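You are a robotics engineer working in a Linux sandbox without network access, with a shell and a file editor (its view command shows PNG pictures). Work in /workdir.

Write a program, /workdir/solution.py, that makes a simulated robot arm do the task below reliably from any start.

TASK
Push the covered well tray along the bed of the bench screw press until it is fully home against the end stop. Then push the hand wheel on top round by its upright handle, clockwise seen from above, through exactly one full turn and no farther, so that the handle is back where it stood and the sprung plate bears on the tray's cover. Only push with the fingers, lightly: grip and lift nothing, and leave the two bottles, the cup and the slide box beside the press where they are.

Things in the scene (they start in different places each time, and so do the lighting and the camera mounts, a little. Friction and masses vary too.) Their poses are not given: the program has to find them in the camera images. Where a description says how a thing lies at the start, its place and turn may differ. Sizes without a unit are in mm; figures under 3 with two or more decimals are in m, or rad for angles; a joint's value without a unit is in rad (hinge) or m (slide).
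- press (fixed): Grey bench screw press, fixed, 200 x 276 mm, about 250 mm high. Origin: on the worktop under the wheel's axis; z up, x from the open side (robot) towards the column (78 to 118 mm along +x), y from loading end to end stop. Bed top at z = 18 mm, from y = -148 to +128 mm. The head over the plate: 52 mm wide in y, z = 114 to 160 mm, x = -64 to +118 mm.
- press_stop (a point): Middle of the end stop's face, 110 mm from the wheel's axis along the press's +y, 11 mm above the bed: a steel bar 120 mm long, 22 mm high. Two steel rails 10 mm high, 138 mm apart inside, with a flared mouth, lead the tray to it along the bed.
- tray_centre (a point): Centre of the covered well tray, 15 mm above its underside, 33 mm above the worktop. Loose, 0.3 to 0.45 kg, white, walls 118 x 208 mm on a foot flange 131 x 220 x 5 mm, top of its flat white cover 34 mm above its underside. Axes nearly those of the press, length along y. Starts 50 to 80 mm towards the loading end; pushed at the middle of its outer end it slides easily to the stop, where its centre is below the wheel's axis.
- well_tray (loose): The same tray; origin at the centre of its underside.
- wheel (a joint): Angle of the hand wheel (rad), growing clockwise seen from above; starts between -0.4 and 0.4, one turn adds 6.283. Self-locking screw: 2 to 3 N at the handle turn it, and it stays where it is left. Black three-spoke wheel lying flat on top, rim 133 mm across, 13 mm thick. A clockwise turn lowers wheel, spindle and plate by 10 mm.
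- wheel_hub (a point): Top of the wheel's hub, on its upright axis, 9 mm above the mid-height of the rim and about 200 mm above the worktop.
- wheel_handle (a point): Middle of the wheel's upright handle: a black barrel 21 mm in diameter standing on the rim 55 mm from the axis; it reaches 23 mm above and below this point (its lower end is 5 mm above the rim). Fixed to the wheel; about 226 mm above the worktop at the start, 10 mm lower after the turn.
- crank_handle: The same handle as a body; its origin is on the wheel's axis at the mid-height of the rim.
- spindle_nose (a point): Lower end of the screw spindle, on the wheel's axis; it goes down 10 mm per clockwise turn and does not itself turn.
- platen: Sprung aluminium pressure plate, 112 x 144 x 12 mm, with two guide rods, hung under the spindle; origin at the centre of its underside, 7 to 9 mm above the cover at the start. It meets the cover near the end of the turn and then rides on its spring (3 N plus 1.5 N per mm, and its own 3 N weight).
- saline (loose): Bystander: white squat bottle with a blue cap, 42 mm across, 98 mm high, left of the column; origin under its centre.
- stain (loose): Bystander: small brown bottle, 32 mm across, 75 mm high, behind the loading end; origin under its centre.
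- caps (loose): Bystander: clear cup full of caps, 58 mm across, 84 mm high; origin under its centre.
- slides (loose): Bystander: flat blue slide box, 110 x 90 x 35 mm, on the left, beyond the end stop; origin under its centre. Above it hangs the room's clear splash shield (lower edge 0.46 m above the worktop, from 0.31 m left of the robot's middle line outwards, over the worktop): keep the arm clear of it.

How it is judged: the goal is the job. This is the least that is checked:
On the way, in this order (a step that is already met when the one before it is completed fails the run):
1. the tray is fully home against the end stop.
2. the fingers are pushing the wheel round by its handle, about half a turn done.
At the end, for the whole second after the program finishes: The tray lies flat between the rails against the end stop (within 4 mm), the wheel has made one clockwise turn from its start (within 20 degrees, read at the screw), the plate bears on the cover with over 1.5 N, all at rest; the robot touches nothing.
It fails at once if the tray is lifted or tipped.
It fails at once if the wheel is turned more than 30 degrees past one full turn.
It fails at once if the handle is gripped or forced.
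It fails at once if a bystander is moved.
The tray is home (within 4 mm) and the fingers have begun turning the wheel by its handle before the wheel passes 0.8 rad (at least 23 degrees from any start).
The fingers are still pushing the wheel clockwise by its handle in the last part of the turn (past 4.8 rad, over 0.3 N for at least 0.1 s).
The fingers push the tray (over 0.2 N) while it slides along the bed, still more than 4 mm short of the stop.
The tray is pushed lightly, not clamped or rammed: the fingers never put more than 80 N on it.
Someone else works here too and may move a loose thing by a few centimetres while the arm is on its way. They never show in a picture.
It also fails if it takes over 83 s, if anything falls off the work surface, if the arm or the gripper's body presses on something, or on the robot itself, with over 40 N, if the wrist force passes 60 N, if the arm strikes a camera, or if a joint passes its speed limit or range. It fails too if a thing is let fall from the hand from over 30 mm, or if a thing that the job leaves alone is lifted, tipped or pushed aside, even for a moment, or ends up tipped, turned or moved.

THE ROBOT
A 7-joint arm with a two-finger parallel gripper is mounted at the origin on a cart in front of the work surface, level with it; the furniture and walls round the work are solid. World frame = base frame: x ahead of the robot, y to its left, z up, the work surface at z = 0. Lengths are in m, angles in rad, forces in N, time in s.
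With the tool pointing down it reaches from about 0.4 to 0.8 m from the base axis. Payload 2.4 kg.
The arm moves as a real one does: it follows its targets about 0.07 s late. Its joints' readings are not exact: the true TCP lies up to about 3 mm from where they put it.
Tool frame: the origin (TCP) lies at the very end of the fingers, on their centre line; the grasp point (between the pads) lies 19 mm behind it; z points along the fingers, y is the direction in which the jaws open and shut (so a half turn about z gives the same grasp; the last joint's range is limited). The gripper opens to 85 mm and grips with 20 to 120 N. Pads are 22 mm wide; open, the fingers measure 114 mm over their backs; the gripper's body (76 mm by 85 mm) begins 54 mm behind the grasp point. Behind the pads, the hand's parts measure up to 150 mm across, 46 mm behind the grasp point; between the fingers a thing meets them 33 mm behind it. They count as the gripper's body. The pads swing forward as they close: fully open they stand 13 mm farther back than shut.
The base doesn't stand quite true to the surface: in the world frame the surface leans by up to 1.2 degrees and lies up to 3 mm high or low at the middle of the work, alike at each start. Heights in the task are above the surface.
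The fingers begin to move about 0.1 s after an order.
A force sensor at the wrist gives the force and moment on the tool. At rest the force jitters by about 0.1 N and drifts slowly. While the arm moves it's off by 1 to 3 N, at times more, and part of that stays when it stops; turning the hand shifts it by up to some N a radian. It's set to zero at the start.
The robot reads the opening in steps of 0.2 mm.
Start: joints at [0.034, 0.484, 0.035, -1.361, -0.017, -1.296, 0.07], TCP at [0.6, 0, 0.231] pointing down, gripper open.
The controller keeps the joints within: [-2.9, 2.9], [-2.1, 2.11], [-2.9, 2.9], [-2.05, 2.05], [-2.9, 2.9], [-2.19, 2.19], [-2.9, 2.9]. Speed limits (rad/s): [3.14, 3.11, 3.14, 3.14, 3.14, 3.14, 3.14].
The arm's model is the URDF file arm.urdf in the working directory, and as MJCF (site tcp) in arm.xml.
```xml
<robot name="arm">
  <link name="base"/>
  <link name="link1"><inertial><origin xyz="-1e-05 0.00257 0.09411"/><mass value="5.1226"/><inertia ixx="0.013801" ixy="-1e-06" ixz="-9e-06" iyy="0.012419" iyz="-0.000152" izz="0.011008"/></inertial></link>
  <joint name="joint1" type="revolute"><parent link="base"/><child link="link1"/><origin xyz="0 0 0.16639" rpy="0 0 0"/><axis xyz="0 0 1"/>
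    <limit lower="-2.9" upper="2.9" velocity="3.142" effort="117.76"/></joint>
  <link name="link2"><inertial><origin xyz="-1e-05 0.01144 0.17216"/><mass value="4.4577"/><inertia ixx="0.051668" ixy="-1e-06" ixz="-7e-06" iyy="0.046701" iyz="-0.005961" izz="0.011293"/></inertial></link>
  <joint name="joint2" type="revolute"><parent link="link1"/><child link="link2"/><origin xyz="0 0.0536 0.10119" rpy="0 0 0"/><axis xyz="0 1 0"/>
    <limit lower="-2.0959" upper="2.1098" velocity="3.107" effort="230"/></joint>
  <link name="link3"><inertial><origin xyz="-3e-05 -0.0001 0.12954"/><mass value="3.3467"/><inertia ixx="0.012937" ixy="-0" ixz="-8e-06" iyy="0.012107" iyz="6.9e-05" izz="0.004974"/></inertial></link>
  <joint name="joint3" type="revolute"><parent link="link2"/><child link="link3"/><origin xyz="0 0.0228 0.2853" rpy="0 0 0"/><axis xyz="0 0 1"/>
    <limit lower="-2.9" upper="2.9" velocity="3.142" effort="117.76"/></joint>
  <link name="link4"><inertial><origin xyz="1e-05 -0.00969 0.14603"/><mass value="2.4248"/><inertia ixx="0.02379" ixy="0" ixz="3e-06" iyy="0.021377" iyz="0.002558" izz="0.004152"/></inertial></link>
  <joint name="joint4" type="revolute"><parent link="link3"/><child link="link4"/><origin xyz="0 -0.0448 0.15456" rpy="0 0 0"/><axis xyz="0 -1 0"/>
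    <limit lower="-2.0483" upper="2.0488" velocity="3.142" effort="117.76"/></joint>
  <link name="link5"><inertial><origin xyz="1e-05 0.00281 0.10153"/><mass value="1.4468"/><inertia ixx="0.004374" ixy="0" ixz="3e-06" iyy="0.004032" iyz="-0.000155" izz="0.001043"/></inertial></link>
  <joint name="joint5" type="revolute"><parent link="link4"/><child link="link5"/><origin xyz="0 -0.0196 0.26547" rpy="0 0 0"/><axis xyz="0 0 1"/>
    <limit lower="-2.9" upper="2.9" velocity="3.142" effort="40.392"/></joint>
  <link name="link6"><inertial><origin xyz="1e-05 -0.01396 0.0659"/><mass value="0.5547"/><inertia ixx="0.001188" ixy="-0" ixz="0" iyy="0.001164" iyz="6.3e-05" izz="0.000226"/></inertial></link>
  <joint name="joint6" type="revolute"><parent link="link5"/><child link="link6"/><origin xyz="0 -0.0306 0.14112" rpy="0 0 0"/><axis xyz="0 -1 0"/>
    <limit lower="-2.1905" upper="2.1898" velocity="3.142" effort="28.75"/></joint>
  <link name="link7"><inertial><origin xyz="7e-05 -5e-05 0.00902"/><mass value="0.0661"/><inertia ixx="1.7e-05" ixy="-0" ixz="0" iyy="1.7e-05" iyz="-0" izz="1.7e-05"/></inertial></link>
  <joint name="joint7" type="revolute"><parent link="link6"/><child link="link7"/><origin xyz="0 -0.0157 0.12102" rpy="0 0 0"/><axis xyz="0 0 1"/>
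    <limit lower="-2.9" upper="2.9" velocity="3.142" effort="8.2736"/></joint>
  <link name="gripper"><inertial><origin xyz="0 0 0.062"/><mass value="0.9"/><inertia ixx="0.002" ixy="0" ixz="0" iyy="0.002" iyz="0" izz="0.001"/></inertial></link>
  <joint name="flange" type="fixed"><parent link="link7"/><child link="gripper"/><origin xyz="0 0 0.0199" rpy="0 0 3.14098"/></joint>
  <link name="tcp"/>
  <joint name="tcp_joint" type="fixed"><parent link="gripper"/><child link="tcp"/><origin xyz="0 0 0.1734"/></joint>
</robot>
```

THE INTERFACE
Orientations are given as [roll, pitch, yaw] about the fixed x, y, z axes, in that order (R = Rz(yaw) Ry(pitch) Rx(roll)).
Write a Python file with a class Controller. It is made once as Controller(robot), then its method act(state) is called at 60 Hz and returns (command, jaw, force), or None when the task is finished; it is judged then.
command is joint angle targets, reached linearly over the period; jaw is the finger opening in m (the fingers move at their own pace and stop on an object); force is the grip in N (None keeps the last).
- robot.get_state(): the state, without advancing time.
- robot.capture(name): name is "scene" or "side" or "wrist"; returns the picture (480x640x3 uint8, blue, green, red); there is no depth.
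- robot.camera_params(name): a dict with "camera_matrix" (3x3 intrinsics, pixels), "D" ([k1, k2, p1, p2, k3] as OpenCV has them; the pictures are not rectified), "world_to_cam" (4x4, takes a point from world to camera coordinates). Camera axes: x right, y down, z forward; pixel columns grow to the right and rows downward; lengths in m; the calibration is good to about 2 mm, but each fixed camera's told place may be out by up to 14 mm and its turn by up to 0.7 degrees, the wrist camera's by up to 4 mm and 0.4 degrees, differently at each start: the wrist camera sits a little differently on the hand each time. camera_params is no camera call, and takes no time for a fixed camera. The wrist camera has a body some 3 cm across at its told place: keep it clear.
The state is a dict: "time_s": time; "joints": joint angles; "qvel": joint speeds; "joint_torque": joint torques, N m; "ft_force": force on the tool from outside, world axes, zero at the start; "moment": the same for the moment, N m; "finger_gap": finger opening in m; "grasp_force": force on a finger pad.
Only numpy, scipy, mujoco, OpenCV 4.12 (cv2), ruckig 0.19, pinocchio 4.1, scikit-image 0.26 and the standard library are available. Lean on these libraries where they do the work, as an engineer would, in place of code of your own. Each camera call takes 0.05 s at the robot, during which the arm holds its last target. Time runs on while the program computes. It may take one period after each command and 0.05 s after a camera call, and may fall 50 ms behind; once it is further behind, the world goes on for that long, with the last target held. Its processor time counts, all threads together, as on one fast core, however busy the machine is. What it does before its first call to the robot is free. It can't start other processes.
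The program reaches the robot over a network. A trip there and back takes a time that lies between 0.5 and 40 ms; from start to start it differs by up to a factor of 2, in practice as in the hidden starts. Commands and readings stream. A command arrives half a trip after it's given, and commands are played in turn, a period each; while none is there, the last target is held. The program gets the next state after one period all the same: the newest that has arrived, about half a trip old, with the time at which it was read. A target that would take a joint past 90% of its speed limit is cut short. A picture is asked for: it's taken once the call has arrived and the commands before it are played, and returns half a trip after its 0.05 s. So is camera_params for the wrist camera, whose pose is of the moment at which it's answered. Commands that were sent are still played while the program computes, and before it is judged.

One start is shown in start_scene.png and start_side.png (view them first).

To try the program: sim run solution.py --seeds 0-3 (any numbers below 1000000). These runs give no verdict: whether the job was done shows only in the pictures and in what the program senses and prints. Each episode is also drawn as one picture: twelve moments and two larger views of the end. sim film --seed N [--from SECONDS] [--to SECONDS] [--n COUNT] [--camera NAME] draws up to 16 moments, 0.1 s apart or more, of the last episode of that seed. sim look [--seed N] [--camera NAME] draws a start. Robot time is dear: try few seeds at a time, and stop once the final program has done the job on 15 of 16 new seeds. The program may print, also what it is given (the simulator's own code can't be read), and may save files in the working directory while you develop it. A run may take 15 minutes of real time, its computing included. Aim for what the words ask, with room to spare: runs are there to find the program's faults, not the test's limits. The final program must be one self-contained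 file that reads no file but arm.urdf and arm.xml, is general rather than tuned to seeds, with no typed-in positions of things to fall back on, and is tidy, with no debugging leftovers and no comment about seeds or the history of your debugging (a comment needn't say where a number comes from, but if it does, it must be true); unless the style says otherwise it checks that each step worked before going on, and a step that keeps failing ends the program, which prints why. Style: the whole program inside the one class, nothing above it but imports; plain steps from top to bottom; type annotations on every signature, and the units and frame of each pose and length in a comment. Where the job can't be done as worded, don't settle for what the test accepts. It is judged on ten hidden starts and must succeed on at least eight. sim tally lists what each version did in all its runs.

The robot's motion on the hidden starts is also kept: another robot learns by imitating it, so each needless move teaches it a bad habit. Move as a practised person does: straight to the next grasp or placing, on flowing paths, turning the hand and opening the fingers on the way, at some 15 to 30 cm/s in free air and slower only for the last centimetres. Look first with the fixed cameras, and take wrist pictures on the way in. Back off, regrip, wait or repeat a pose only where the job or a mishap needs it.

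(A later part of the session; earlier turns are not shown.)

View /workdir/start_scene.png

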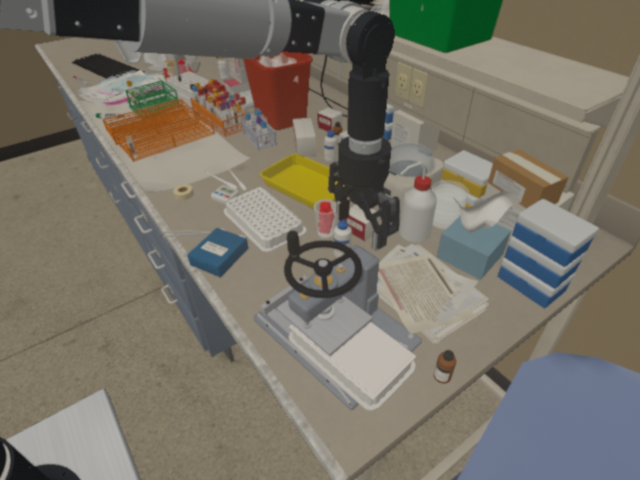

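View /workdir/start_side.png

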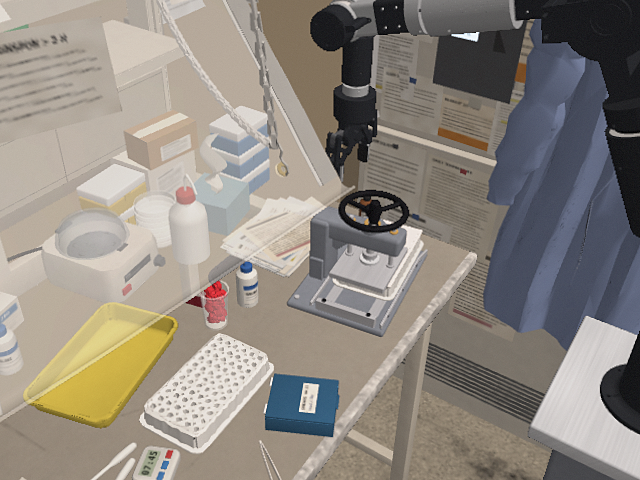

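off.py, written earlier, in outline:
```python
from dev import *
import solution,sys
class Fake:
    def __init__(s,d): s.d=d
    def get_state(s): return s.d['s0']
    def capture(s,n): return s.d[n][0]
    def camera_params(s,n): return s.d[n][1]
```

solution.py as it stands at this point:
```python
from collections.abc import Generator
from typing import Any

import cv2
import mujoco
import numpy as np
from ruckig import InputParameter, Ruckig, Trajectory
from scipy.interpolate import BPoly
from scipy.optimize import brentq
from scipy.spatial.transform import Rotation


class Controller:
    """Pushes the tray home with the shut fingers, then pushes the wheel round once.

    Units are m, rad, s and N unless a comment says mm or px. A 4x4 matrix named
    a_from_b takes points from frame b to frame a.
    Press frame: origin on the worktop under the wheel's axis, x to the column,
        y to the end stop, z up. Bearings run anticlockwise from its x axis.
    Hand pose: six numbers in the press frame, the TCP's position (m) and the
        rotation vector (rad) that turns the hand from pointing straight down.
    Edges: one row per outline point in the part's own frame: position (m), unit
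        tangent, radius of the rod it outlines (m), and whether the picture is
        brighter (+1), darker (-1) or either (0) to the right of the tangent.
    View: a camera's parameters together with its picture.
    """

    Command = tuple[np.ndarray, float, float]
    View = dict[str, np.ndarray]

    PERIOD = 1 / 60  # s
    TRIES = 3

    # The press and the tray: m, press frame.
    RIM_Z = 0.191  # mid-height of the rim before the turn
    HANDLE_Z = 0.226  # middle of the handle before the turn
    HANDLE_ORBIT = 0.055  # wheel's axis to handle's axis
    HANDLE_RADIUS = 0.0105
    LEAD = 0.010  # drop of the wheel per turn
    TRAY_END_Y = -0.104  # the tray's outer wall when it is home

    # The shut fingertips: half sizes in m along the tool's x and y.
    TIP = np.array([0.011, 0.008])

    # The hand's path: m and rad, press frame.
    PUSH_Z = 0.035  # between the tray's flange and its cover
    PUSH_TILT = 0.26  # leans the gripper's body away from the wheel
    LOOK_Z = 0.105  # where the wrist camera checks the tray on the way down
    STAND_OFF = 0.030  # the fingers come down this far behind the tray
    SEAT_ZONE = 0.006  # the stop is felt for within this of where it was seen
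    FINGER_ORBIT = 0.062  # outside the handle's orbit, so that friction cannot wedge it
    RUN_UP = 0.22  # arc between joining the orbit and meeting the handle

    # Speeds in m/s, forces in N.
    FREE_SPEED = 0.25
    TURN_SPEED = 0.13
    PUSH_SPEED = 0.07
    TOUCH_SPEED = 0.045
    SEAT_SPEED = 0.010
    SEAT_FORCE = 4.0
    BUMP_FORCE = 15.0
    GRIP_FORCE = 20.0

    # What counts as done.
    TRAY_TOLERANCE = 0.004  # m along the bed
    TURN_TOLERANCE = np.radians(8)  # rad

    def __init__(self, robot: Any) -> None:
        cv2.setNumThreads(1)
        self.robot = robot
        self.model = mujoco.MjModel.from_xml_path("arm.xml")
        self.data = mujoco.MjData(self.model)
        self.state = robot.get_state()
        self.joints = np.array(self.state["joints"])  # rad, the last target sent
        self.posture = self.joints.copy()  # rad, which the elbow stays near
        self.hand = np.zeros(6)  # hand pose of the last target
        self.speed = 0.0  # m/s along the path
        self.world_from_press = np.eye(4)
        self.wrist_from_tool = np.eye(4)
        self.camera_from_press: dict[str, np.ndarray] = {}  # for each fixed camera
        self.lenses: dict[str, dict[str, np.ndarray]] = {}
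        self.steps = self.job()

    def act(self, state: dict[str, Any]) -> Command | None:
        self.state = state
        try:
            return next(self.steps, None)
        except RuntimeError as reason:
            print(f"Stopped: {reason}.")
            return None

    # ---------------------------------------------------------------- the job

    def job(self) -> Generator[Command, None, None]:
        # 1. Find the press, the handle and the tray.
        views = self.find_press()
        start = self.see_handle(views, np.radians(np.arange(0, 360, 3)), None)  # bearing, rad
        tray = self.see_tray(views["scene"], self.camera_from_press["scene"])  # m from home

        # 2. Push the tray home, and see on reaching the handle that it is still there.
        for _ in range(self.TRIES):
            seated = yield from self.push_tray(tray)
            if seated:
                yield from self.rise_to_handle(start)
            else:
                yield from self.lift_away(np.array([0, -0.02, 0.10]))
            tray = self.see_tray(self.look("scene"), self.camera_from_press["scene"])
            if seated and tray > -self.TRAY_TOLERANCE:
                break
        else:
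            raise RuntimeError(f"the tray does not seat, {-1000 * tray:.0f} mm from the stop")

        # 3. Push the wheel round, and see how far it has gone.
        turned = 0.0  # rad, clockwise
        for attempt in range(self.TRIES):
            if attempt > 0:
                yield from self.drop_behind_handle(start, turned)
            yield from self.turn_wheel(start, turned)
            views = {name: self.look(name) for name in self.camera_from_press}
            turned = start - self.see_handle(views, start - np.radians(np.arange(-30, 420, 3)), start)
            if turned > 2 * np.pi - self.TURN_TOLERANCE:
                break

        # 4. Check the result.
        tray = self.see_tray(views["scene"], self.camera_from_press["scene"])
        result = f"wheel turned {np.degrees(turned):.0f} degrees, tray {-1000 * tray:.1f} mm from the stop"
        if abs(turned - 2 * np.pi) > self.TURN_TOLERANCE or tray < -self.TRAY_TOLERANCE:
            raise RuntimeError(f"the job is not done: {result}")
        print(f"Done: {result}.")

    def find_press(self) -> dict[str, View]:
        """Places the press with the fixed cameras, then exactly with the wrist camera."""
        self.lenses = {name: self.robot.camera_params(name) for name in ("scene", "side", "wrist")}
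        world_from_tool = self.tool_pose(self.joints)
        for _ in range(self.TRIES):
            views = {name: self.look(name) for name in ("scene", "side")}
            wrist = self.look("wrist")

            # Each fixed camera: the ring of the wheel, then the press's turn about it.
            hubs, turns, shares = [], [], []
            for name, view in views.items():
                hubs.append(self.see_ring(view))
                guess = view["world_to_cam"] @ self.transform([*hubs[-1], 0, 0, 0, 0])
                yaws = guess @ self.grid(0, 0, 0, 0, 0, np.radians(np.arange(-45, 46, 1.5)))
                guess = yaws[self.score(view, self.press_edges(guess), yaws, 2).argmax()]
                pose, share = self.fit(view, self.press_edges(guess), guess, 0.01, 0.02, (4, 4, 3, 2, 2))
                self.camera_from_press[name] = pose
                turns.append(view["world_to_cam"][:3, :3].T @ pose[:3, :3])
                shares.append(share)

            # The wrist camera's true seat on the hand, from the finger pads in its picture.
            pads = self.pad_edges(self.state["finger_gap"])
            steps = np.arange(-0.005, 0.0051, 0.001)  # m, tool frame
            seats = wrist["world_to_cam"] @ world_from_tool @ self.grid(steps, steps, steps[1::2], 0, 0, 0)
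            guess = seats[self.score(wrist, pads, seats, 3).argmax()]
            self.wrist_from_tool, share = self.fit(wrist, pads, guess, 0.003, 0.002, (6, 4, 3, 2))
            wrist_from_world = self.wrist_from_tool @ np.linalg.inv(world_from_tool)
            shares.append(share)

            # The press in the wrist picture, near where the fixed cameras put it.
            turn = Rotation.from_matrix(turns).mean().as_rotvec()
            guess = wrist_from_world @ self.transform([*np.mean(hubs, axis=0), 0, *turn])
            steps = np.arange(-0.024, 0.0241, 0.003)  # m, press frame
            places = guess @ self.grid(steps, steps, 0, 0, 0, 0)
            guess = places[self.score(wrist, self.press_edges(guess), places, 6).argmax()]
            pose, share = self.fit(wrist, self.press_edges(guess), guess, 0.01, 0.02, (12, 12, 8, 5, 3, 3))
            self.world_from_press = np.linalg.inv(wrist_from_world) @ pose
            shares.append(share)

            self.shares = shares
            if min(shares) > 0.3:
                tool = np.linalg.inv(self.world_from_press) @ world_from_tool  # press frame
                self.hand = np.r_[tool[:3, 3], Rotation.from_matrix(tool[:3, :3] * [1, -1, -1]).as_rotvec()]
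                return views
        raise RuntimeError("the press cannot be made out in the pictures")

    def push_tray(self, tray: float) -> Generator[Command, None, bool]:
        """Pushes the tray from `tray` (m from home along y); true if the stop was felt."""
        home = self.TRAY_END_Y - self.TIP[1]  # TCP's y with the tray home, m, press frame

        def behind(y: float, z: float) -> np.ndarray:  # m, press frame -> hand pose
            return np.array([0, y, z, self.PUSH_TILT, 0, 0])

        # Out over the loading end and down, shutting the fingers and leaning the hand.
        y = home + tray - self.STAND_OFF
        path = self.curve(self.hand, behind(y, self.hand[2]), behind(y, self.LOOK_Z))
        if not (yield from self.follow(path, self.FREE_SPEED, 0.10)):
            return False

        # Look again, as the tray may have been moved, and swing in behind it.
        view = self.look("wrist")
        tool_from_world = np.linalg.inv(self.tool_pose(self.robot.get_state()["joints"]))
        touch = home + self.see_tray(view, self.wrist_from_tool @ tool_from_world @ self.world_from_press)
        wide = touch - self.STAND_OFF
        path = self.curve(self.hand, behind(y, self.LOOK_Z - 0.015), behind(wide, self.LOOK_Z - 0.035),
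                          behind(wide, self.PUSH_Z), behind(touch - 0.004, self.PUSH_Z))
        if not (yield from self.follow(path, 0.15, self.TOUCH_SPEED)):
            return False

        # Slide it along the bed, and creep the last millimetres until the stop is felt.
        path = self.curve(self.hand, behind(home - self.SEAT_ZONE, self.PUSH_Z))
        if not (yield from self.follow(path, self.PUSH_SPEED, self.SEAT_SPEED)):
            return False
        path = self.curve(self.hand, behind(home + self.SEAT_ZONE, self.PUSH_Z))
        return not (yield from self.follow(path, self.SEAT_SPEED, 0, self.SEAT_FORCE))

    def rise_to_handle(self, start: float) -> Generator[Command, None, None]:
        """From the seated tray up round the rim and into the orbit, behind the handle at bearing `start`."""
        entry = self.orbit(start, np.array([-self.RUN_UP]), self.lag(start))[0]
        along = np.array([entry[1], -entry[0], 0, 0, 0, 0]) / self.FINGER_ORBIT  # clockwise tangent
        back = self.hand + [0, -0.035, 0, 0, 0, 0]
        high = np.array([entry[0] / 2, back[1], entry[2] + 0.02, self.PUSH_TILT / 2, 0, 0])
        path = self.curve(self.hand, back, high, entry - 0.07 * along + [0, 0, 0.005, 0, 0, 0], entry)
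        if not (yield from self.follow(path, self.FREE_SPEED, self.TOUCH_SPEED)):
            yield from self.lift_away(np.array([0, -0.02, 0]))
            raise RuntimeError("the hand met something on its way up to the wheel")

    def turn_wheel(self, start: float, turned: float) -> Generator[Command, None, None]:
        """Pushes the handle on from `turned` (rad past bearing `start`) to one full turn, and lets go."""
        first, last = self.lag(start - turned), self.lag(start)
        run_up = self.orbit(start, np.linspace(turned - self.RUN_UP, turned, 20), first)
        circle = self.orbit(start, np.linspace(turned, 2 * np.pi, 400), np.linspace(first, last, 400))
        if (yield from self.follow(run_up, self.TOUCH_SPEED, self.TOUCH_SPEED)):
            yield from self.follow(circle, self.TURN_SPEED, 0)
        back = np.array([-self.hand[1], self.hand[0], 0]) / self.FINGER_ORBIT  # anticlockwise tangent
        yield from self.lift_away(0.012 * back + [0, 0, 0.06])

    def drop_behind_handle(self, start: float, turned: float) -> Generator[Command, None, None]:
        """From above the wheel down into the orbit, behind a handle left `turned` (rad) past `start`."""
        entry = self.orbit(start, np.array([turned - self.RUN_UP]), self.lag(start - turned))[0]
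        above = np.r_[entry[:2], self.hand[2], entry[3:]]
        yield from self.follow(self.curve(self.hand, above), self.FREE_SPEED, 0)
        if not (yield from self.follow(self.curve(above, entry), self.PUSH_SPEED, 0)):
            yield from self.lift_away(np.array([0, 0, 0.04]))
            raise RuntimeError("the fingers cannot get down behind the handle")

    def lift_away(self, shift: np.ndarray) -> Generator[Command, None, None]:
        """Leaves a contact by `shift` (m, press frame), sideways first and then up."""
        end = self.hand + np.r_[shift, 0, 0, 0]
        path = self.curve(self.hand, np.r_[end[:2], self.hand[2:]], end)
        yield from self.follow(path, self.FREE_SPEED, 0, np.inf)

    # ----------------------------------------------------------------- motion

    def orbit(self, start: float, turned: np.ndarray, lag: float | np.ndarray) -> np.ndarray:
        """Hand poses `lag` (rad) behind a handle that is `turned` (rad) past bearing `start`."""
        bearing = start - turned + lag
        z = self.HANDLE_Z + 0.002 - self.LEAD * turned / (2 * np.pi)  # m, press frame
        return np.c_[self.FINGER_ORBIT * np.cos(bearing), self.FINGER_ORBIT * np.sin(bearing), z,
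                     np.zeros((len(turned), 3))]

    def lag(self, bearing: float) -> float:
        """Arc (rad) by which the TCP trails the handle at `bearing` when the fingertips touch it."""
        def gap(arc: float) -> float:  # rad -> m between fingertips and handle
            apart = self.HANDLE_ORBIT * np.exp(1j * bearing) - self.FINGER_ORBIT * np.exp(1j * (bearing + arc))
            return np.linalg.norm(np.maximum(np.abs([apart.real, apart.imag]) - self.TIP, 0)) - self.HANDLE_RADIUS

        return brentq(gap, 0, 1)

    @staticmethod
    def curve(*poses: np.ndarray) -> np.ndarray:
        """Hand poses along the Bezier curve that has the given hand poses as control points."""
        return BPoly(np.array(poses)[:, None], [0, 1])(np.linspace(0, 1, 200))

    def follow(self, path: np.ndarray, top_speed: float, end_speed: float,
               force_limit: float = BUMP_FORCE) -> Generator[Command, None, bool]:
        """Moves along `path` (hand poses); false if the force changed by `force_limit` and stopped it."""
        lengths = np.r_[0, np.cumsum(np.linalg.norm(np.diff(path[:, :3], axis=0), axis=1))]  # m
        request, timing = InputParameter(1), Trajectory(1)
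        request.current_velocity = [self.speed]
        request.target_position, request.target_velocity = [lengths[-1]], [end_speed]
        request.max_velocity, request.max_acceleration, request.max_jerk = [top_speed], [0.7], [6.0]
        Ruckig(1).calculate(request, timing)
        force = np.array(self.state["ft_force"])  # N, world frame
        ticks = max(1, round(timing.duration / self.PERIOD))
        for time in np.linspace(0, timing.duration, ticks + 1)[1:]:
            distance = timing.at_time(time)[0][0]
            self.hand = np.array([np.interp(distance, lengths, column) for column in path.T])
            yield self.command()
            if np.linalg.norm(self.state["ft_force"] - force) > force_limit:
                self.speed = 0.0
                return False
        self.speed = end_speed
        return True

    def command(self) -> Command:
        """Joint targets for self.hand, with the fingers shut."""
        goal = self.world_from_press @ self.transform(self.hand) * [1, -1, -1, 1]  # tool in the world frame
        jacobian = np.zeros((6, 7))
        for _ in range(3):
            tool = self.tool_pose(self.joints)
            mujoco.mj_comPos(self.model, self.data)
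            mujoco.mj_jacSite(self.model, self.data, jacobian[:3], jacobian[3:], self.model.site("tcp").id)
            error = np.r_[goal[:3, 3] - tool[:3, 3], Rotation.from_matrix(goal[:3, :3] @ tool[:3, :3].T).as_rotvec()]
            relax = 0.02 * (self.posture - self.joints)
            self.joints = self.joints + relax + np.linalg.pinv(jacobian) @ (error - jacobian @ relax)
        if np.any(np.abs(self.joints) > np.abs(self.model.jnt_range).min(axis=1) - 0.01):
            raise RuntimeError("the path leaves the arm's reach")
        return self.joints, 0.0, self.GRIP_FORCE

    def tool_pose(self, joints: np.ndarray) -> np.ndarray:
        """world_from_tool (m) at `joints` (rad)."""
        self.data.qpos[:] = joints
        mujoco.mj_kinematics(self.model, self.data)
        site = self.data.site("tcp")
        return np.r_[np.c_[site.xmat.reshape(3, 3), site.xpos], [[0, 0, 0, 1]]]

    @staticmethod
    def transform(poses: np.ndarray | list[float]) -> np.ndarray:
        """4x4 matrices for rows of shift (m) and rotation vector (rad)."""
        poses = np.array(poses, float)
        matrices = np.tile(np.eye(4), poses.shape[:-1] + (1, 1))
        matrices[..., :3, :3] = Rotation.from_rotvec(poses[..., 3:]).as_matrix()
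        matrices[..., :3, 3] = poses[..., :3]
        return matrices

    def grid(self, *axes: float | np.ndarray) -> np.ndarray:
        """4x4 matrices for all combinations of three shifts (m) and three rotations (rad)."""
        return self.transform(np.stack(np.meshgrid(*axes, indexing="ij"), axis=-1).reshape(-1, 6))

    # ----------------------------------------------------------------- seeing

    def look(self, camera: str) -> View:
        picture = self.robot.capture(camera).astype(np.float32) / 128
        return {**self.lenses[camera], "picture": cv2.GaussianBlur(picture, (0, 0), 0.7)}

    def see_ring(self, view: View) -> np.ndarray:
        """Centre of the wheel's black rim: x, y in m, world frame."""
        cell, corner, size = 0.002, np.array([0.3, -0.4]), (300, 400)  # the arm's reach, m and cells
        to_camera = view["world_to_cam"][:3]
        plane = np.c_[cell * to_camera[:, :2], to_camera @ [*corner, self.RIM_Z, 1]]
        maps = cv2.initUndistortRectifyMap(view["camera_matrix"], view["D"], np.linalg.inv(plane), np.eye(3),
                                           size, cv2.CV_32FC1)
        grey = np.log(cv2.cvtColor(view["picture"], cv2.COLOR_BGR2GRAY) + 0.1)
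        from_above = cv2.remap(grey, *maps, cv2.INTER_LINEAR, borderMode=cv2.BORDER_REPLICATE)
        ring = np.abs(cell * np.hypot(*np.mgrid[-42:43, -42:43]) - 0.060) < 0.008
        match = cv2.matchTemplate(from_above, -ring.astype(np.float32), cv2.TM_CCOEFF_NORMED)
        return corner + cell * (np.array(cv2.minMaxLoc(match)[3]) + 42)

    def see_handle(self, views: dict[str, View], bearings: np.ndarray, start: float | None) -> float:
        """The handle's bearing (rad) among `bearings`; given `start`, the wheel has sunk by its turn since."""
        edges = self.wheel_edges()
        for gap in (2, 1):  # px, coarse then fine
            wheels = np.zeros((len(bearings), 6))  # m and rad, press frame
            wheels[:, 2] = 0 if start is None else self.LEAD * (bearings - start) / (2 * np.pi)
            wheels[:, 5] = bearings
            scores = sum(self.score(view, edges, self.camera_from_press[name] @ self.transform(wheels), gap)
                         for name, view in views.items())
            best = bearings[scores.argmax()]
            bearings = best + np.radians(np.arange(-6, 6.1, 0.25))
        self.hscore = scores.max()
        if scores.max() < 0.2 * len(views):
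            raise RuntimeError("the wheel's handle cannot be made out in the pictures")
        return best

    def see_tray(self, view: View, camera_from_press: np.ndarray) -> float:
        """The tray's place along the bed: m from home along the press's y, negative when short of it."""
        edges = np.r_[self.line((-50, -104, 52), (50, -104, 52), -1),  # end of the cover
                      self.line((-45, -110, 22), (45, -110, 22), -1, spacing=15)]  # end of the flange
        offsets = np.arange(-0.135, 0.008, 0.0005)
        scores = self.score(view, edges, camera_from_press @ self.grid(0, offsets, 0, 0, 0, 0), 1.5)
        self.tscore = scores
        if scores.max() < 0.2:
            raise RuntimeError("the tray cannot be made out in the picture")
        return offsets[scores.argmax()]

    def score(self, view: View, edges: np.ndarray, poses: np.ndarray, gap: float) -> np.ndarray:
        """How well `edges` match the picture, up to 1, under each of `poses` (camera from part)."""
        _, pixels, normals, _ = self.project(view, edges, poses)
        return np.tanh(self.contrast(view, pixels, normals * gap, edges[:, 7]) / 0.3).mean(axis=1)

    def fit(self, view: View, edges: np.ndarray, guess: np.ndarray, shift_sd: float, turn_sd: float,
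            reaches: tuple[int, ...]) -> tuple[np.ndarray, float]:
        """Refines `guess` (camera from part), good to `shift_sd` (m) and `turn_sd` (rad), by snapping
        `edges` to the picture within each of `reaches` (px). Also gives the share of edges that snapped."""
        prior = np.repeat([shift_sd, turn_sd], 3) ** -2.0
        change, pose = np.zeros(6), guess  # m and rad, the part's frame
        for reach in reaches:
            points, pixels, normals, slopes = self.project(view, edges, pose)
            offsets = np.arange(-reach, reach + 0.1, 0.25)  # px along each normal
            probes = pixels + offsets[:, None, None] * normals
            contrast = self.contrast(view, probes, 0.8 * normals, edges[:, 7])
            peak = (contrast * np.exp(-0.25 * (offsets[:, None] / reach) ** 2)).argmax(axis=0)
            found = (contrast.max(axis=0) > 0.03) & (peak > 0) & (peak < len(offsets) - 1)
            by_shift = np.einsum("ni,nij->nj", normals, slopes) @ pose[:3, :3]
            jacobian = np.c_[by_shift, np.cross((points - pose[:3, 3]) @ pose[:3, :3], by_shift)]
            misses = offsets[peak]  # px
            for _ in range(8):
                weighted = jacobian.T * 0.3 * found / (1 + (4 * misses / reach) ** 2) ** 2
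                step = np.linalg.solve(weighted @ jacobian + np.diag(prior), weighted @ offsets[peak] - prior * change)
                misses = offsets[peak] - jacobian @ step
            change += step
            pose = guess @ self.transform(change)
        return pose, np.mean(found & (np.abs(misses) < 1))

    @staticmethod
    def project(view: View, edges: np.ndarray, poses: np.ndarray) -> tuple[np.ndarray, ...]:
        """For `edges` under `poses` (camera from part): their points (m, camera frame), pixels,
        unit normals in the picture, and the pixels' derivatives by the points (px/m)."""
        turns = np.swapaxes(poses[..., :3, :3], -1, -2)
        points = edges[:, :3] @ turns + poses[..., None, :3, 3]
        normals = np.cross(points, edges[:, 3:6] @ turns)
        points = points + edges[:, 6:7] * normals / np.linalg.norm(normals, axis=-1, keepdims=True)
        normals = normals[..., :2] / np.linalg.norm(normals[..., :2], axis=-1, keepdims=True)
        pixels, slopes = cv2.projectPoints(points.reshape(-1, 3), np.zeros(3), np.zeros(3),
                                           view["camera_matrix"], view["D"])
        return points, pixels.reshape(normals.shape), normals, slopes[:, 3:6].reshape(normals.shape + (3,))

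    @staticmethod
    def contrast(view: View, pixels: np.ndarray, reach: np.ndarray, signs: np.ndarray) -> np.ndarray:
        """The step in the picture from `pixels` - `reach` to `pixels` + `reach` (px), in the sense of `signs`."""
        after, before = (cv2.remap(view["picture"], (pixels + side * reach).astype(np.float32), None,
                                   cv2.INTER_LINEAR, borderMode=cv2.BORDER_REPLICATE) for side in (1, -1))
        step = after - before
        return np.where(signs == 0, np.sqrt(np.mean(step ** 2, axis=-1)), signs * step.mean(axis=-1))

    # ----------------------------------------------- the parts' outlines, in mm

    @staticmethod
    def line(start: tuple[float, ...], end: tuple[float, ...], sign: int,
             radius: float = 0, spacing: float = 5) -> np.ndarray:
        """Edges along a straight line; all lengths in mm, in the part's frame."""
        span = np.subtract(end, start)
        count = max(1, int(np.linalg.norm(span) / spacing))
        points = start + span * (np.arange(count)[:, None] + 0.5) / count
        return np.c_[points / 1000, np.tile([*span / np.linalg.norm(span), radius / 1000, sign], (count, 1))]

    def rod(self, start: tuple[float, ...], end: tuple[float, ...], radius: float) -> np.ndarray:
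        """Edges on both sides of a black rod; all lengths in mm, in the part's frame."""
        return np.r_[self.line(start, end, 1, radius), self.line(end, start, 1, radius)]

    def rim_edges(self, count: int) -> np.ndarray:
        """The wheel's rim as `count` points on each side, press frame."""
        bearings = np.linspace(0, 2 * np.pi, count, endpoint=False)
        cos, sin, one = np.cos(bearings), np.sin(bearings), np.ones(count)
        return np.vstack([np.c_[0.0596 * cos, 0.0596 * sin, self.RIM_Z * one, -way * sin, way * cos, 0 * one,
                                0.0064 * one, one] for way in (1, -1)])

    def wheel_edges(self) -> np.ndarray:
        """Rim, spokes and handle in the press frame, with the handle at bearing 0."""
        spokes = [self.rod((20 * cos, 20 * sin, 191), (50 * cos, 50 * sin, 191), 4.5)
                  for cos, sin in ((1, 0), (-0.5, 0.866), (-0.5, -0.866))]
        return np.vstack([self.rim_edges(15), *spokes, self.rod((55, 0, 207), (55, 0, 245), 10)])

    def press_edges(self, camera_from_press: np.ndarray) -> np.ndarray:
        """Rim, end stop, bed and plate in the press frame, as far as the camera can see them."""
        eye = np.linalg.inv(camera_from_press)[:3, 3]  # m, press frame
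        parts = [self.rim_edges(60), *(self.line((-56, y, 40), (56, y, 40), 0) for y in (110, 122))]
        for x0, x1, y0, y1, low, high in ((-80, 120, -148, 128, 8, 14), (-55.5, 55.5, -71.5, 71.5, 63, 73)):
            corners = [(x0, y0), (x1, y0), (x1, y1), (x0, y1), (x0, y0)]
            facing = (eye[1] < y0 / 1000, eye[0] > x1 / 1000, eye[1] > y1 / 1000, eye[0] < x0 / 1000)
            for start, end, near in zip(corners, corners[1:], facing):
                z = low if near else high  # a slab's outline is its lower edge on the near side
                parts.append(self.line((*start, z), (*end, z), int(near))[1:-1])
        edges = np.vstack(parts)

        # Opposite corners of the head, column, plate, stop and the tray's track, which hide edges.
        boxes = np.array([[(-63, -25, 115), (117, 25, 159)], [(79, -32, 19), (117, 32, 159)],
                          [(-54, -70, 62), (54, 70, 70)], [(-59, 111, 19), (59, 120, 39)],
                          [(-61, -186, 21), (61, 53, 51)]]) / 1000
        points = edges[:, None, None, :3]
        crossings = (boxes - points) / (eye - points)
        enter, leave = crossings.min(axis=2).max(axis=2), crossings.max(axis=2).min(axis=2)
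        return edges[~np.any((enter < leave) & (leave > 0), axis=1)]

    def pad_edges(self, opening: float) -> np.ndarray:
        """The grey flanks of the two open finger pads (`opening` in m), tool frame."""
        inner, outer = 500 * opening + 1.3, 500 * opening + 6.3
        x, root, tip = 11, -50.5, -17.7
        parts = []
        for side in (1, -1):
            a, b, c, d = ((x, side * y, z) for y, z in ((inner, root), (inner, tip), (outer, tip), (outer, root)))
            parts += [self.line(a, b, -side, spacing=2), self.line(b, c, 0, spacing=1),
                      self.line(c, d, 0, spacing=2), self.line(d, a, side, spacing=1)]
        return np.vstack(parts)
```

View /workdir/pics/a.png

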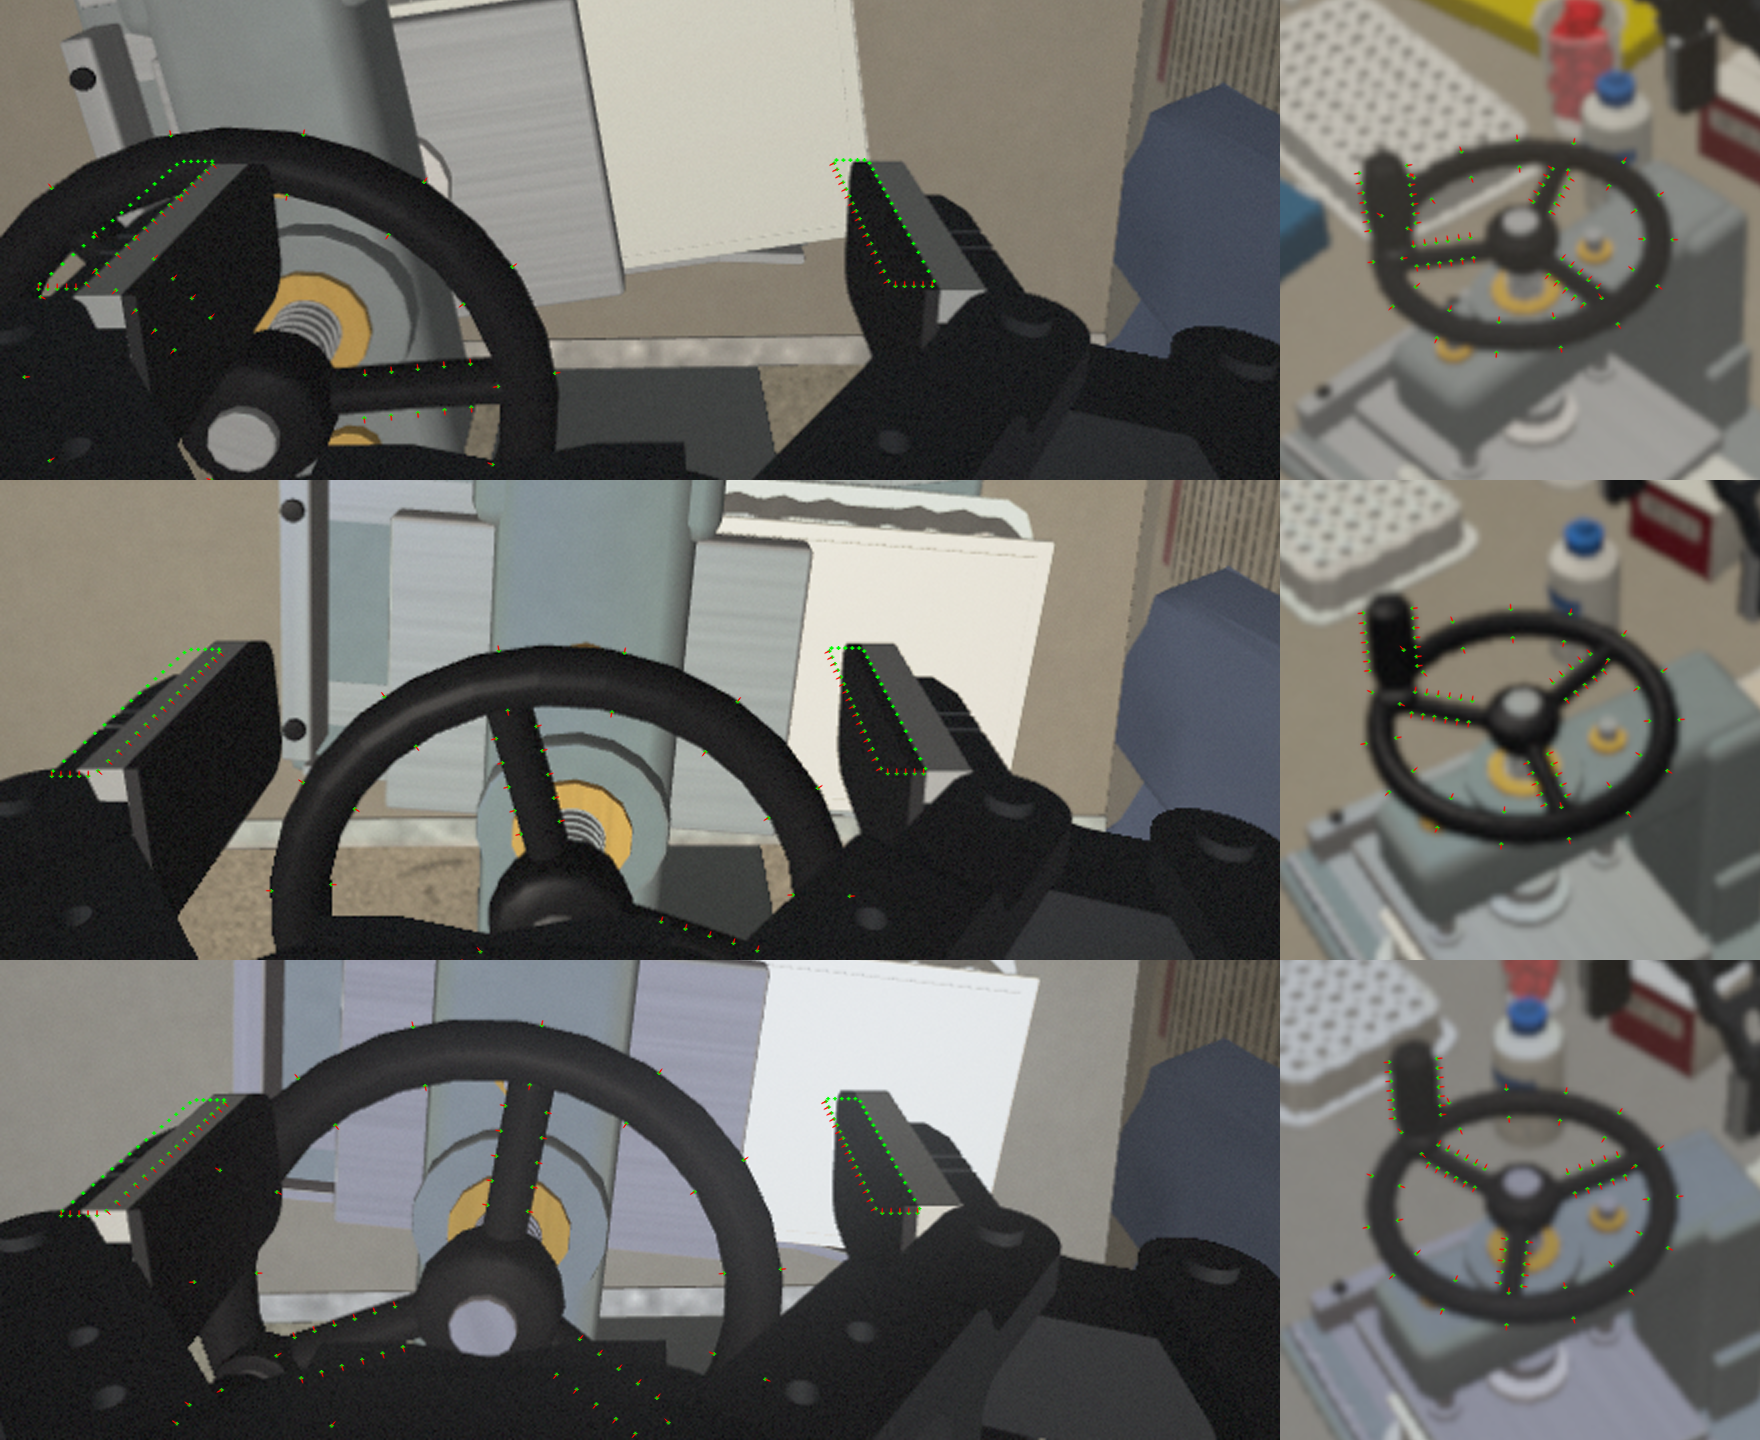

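```bash
cd /workdir; sed -i 's/self.line(a, b, -side, spacing=2)/self.line(a, b, side, spacing=2)/; s/self.line((-50, -104, 52), (50, -104, 52), -1),/self.line((0, -104, 52), (50, -104, 52), -1, spacing=2.5),/; s/self.line((-45, -110, 22), (45, -110, 22), -1, spacing=15)/self.line((0, -110, 22), (45, -110, 22), -1, spacing=7.5)/; s/(4, 4, 3, 2, 2))/(7, 7, 5, 4, 3, 2, 2))/' solution.py; python off.py
cat > dry.py <<'E'
from off import *
# dry run of the motion with a perfect arm; clearance of a crude hand model to the press
def hand_pts():
    P=[]
    for z,hx,hy in [(0,11,8),(15,11,9),(37,11,14.5),(51,19,33),(70,19,48),(88,38,63),(100,38,63),(120,38,43),(150,38,43),(175,43,43),(200,45,45),(230,45,45)]:
        for a in np.linspace(-1,1,7):
            P+=[(hx,a*hy,-z),(-hx,a*hy,-z),(a*hx,hy,-z),(a*hx,-hy,-z)]
    for d in np.mgrid[-1:2,-1:2,-1:2].reshape(3,-1).T: P.append(np.array([64,13,-142])+18*d)
    return np.array(P)/1000
HP=hand_pts()
def box(P,lo,hi): return np.linalg.norm(np.maximum(np.maximum(np.array(lo)/1e3-P,P-np.array(hi)/1e3),0),axis=1).min()
def clear(C,h):
    T=C.transform(h)*[1,-1,-1,1];P=HP@T[:3,:3].T+T[:3,3];r=np.hypot(P[:,0],P[:,1])
    return [np.hypot(np.maximum(r-.06,0),P[:,2]-.191).min()-.0065,box(P,(-64,-26,114),(118,26,165)),box(P,(78,-40,0),(118,40,160)),box(P,(-56,-72,60),(56,72,73)),box(P,(-80,-148,0),(120,128,18))]
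for k,xy,start in [(0,None,None),(2,None,None),(3,(.485,0),160),(1,(.555,.1),108),(2,(.555,0),160)]:
    d=load(k);C=solution.Controller(Fake(d));fp=C.find_press
    if xy:
        def f():
            v=fp();C.world_from_press[:2,3]=xy;t=np.linalg.inv(C.world_from_press)@C.tool_pose(C.joints);C.hand[:3]=t[:3,3];return v
        C.find_press=f
    tr=[-.08,-.08,0,0];C.see_tray=lambda *a:tr.pop(0)
    a=np.radians(start or 135);hs=[a,a-2*np.pi];C.see_handle=lambda *a:hs.pop(0)
    s=dict(d['s0']);Q=[];H=[]
    while True:
        s['ft_force']=np.array([0,-6.*(C.hand[1]>-.112 and C.hand[2]<.04),0])
        c=C.act(s)
        if c is None:break
        Q.append(c[0].copy());H.append(C.hand.copy())
    Q=np.array(Q);H=np.array(H)
    print(len(Q)/60,'qmax',abs(Q).max(0).round(2),'v',(abs(np.diff(Q,axis=0)).max(0)*60).round(2),'acc',np.linalg.norm(np.diff(H[:,:3],2,axis=0),axis=1).max()*3600,'clear',(1000*np.min([clear(C,h) for h in H],0)).round())
print(np.c_[np.arange(len(H)-1)/60,H[1:,:4]*1000,np.linalg.norm(np.diff(H[:,:3],axis=0),axis=1)*60000][::12].round(1))
E
python dry.py
```

```text
0 [ 0.5221  0.0751 -0.0005] [0.42 0.84 8.49] [0.74 0.9  0.88 0.59] cam [ 3.2 -0.7  1.3] [-0.01 -0.    0.01] h 147.8 [149.8 146.7] 0.79 tray -64.0 0.8 -62.5 0.89 0.39
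1 [ 0.5366  0.0885 -0.0009] [0.24 0.47 7.51] [0.95 0.9  0.88 0.49] cam [2.7 3.3 0.3] [-0.01  0.    0.01] h 128.5 [129. 128.] 0.7 tray -67.5 0.69 -67.5 0.82 0.41
2 [ 0.5129  0.0059 -0.0018] [-0.17  0.88 -4.79] [0.95 0.92 0.81 0.7 ] cam [4.  0.3 0.2] [0. 0. 0.] h 135.8 [135.5 136. ] 0.64 tray -59.5 0.88 -58.0 0.74 0.43
3 [ 0.4994  0.0765 -0.0007] [0.33 0.98 2.  ] [0.96 0.91 0.86 0.54] cam [0.8 0.5 1.9] [-0.01  0.   -0.  ] h 120.8 [120.8 120.8] 0.68 tray -67.0 0.84 -66.5 0.6 0.38
4 [ 0.5322  0.0221 -0.0023] [ 0.03  0.92 -6.48] [0.96 0.95 0.87 0.67] cam [ 0.4  0.6 -2.5] [-0. -0. -0.] h 115.0 [115.  114.8] 0.58 tray -69.0 0.89 -68.0 0.74 0.27
5 [ 0.5318  0.0735 -0.0023] [-0.02  0.81  0.03] [0.96 0.94 0.85 0.62] cam [-1.8 -0.2 -0.7] [ 0. -0.  0.] h 135.0 [135.2 134.5] 0.71 tray -71.0 0.89 -70.5 0.87 0.35
Done: wheel turned 360 degrees, tray 0.0 mm from the stop.
9.616666666666667 qmax [0.4  0.7  0.14 1.76 0.21 1.32 0.54] v [0.66 0.47 0.19 0.37 0.39 0.42 0.95] acc 0.9941983205376362 clear [20. 48. 52. 29. 15.]
Done: wheel turned 360 degrees, tray 0.0 mm from the stop.
9.916666666666666 qmax [0.49 0.65 0.07 1.79 0.28 1.31 0.53] v [0.63 0.46 0.21 0.36 0.34 0.42 0.82] acc 0.9941983205376362 clear [20. 48. 52. 29. 15.]
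Done: wheel turned 360 degrees, tray 0.0 mm from the stop.
9.866666666666667 qmax [0.52 0.66 0.08 1.85 0.25 1.31 0.63] v [0.67 0.47 0.21 0.35 0.35 0.44 0.79] acc 0.9941983205376362 clear [20. 48. 52. 29. 15.]
Done: wheel turned 360 degrees, tray 0.0 mm from the stop.
9.583333333333334 qmax [0.36 0.73 0.16 1.67 0.2  1.34 0.47] v [0.72 0.46 0.17 0.4  0.44 0.4  0.98] acc 0.9941983205376362 clear [14. 48. 52. 29. 15.]
Done: wheel turned 360 degrees, tray 0.0 mm from the stop.
9.816666666666666 qmax [0.49 0.71 0.09 1.67 0.24 1.33 0.48] v [0.64 0.41 0.18 0.39 0.34 0.41 0.73] acc 0.9941983205376362 clear [20. 48. 52. 29. 15.]
[[   0.    40.9    2.9  233.4    3.     1.9]
 [   0.2   38.9   -7.9  233.3   15.4  116.1]
 [   0.4   32.2  -45.1  231.7   57.9  242. ]
 [   0.6   23.3  -93.8  225.7  113.5  249.5]
 [   0.8   14.7 -141.1  212.8  167.6  249.5]
 [   1.     6.9 -184.   188.9  216.5  249.5]
 [   1.2    1.5 -213.6  149.9  250.4  244.6]
 [   1.4    0.1 -221.7  113.9  259.7  124.9]
 [   1.6    0.  -222.    91.6  260.   135.4]
 [   1.8    0.  -219.6   61.7  260.   151.6]
 [   2.     0.  -205.9   37.4  260.   117. ]
 [   2.2    0.  -193.6   35.   260.    50.6]
 [   2.4    0.  -180.    35.   260.    70.4]
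 [   2.6    0.  -165.9   35.   260.    70.4]
 [   2.8    0.  -151.9   35.   260.    70.4]
 [   3.     0.  -137.8   35.   260.    70.4]
 [   3.2    0.  -123.8   35.   260.    68.5]
 [   3.4    0.  -117.7   35.   260.    10.1]
 [   3.6    0.  -115.7   35.   260.    10.1]
 [   3.8    0.  -113.6   35.   260.    10.1]
 [   4.    -0.  -112.    35.   260.     2. ]
 [   4.2   -0.9 -120.9   41.   256.2  117.9]
 [   4.4   -6.6 -131.2   77.2  229.8  244.4]
 [   4.6  -15.4 -131.4  126.5  186.5  251.1]
 [   4.8  -26.  -121.   174.3  133.1  251.1]
 [   5.   -38.8  -94.7  214.5   68.1  251.1]
 [   5.2  -52.   -50.5  230.    13.9  230.2]
 [   5.4  -59.1  -19.9  228.9    0.5   92.5]
 [   5.6  -61.3   -9.5  228.3    0.    45.5]
 [   5.8  -62.    -0.4  228.     0.    45.5]
 [   6.   -60.4   14.   227.6    0.   117.6]
 [   6.2  -49.6   37.2  227.     0.   129.7]
 [   6.4  -30.2   54.1  226.3    0.   129.7]
 [   6.6   -5.6   61.7  225.7    0.   129.7]
 [   6.8   20.    58.7  225.     0.   129.7]
 [   7.    42.1   45.5  224.3    0.   129.7]
 [   7.2   57.    24.5  223.7    0.   129.7]
 [   7.4   62.    -0.8  223.     0.   129.7]
 [   7.6   56.3  -25.9  222.3    0.   129.7]
 [   7.8   41.   -46.5  221.7    0.   129.7]
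 [   8.    18.5  -59.2  221.     0.   129.7]
 [   8.2   -7.1  -61.6  220.3    0.   129.7]
 [   8.4  -31.5  -53.4  219.7    0.   129.7]
 [   8.6  -50.5  -36.   219.     0.   129.7]
 [   8.8  -60.7  -12.5  218.3    0.   123.7]
 [   9.   -62.     0.2  218.     0.    10.2]
 [   9.2  -62.    -2.7  219.1    0.    57.9]
 [   9.4  -62.1  -10.2  243.2    0.   172.2]
 [   9.6  -62.1  -11.7  272.2    0.    92.9]]
```

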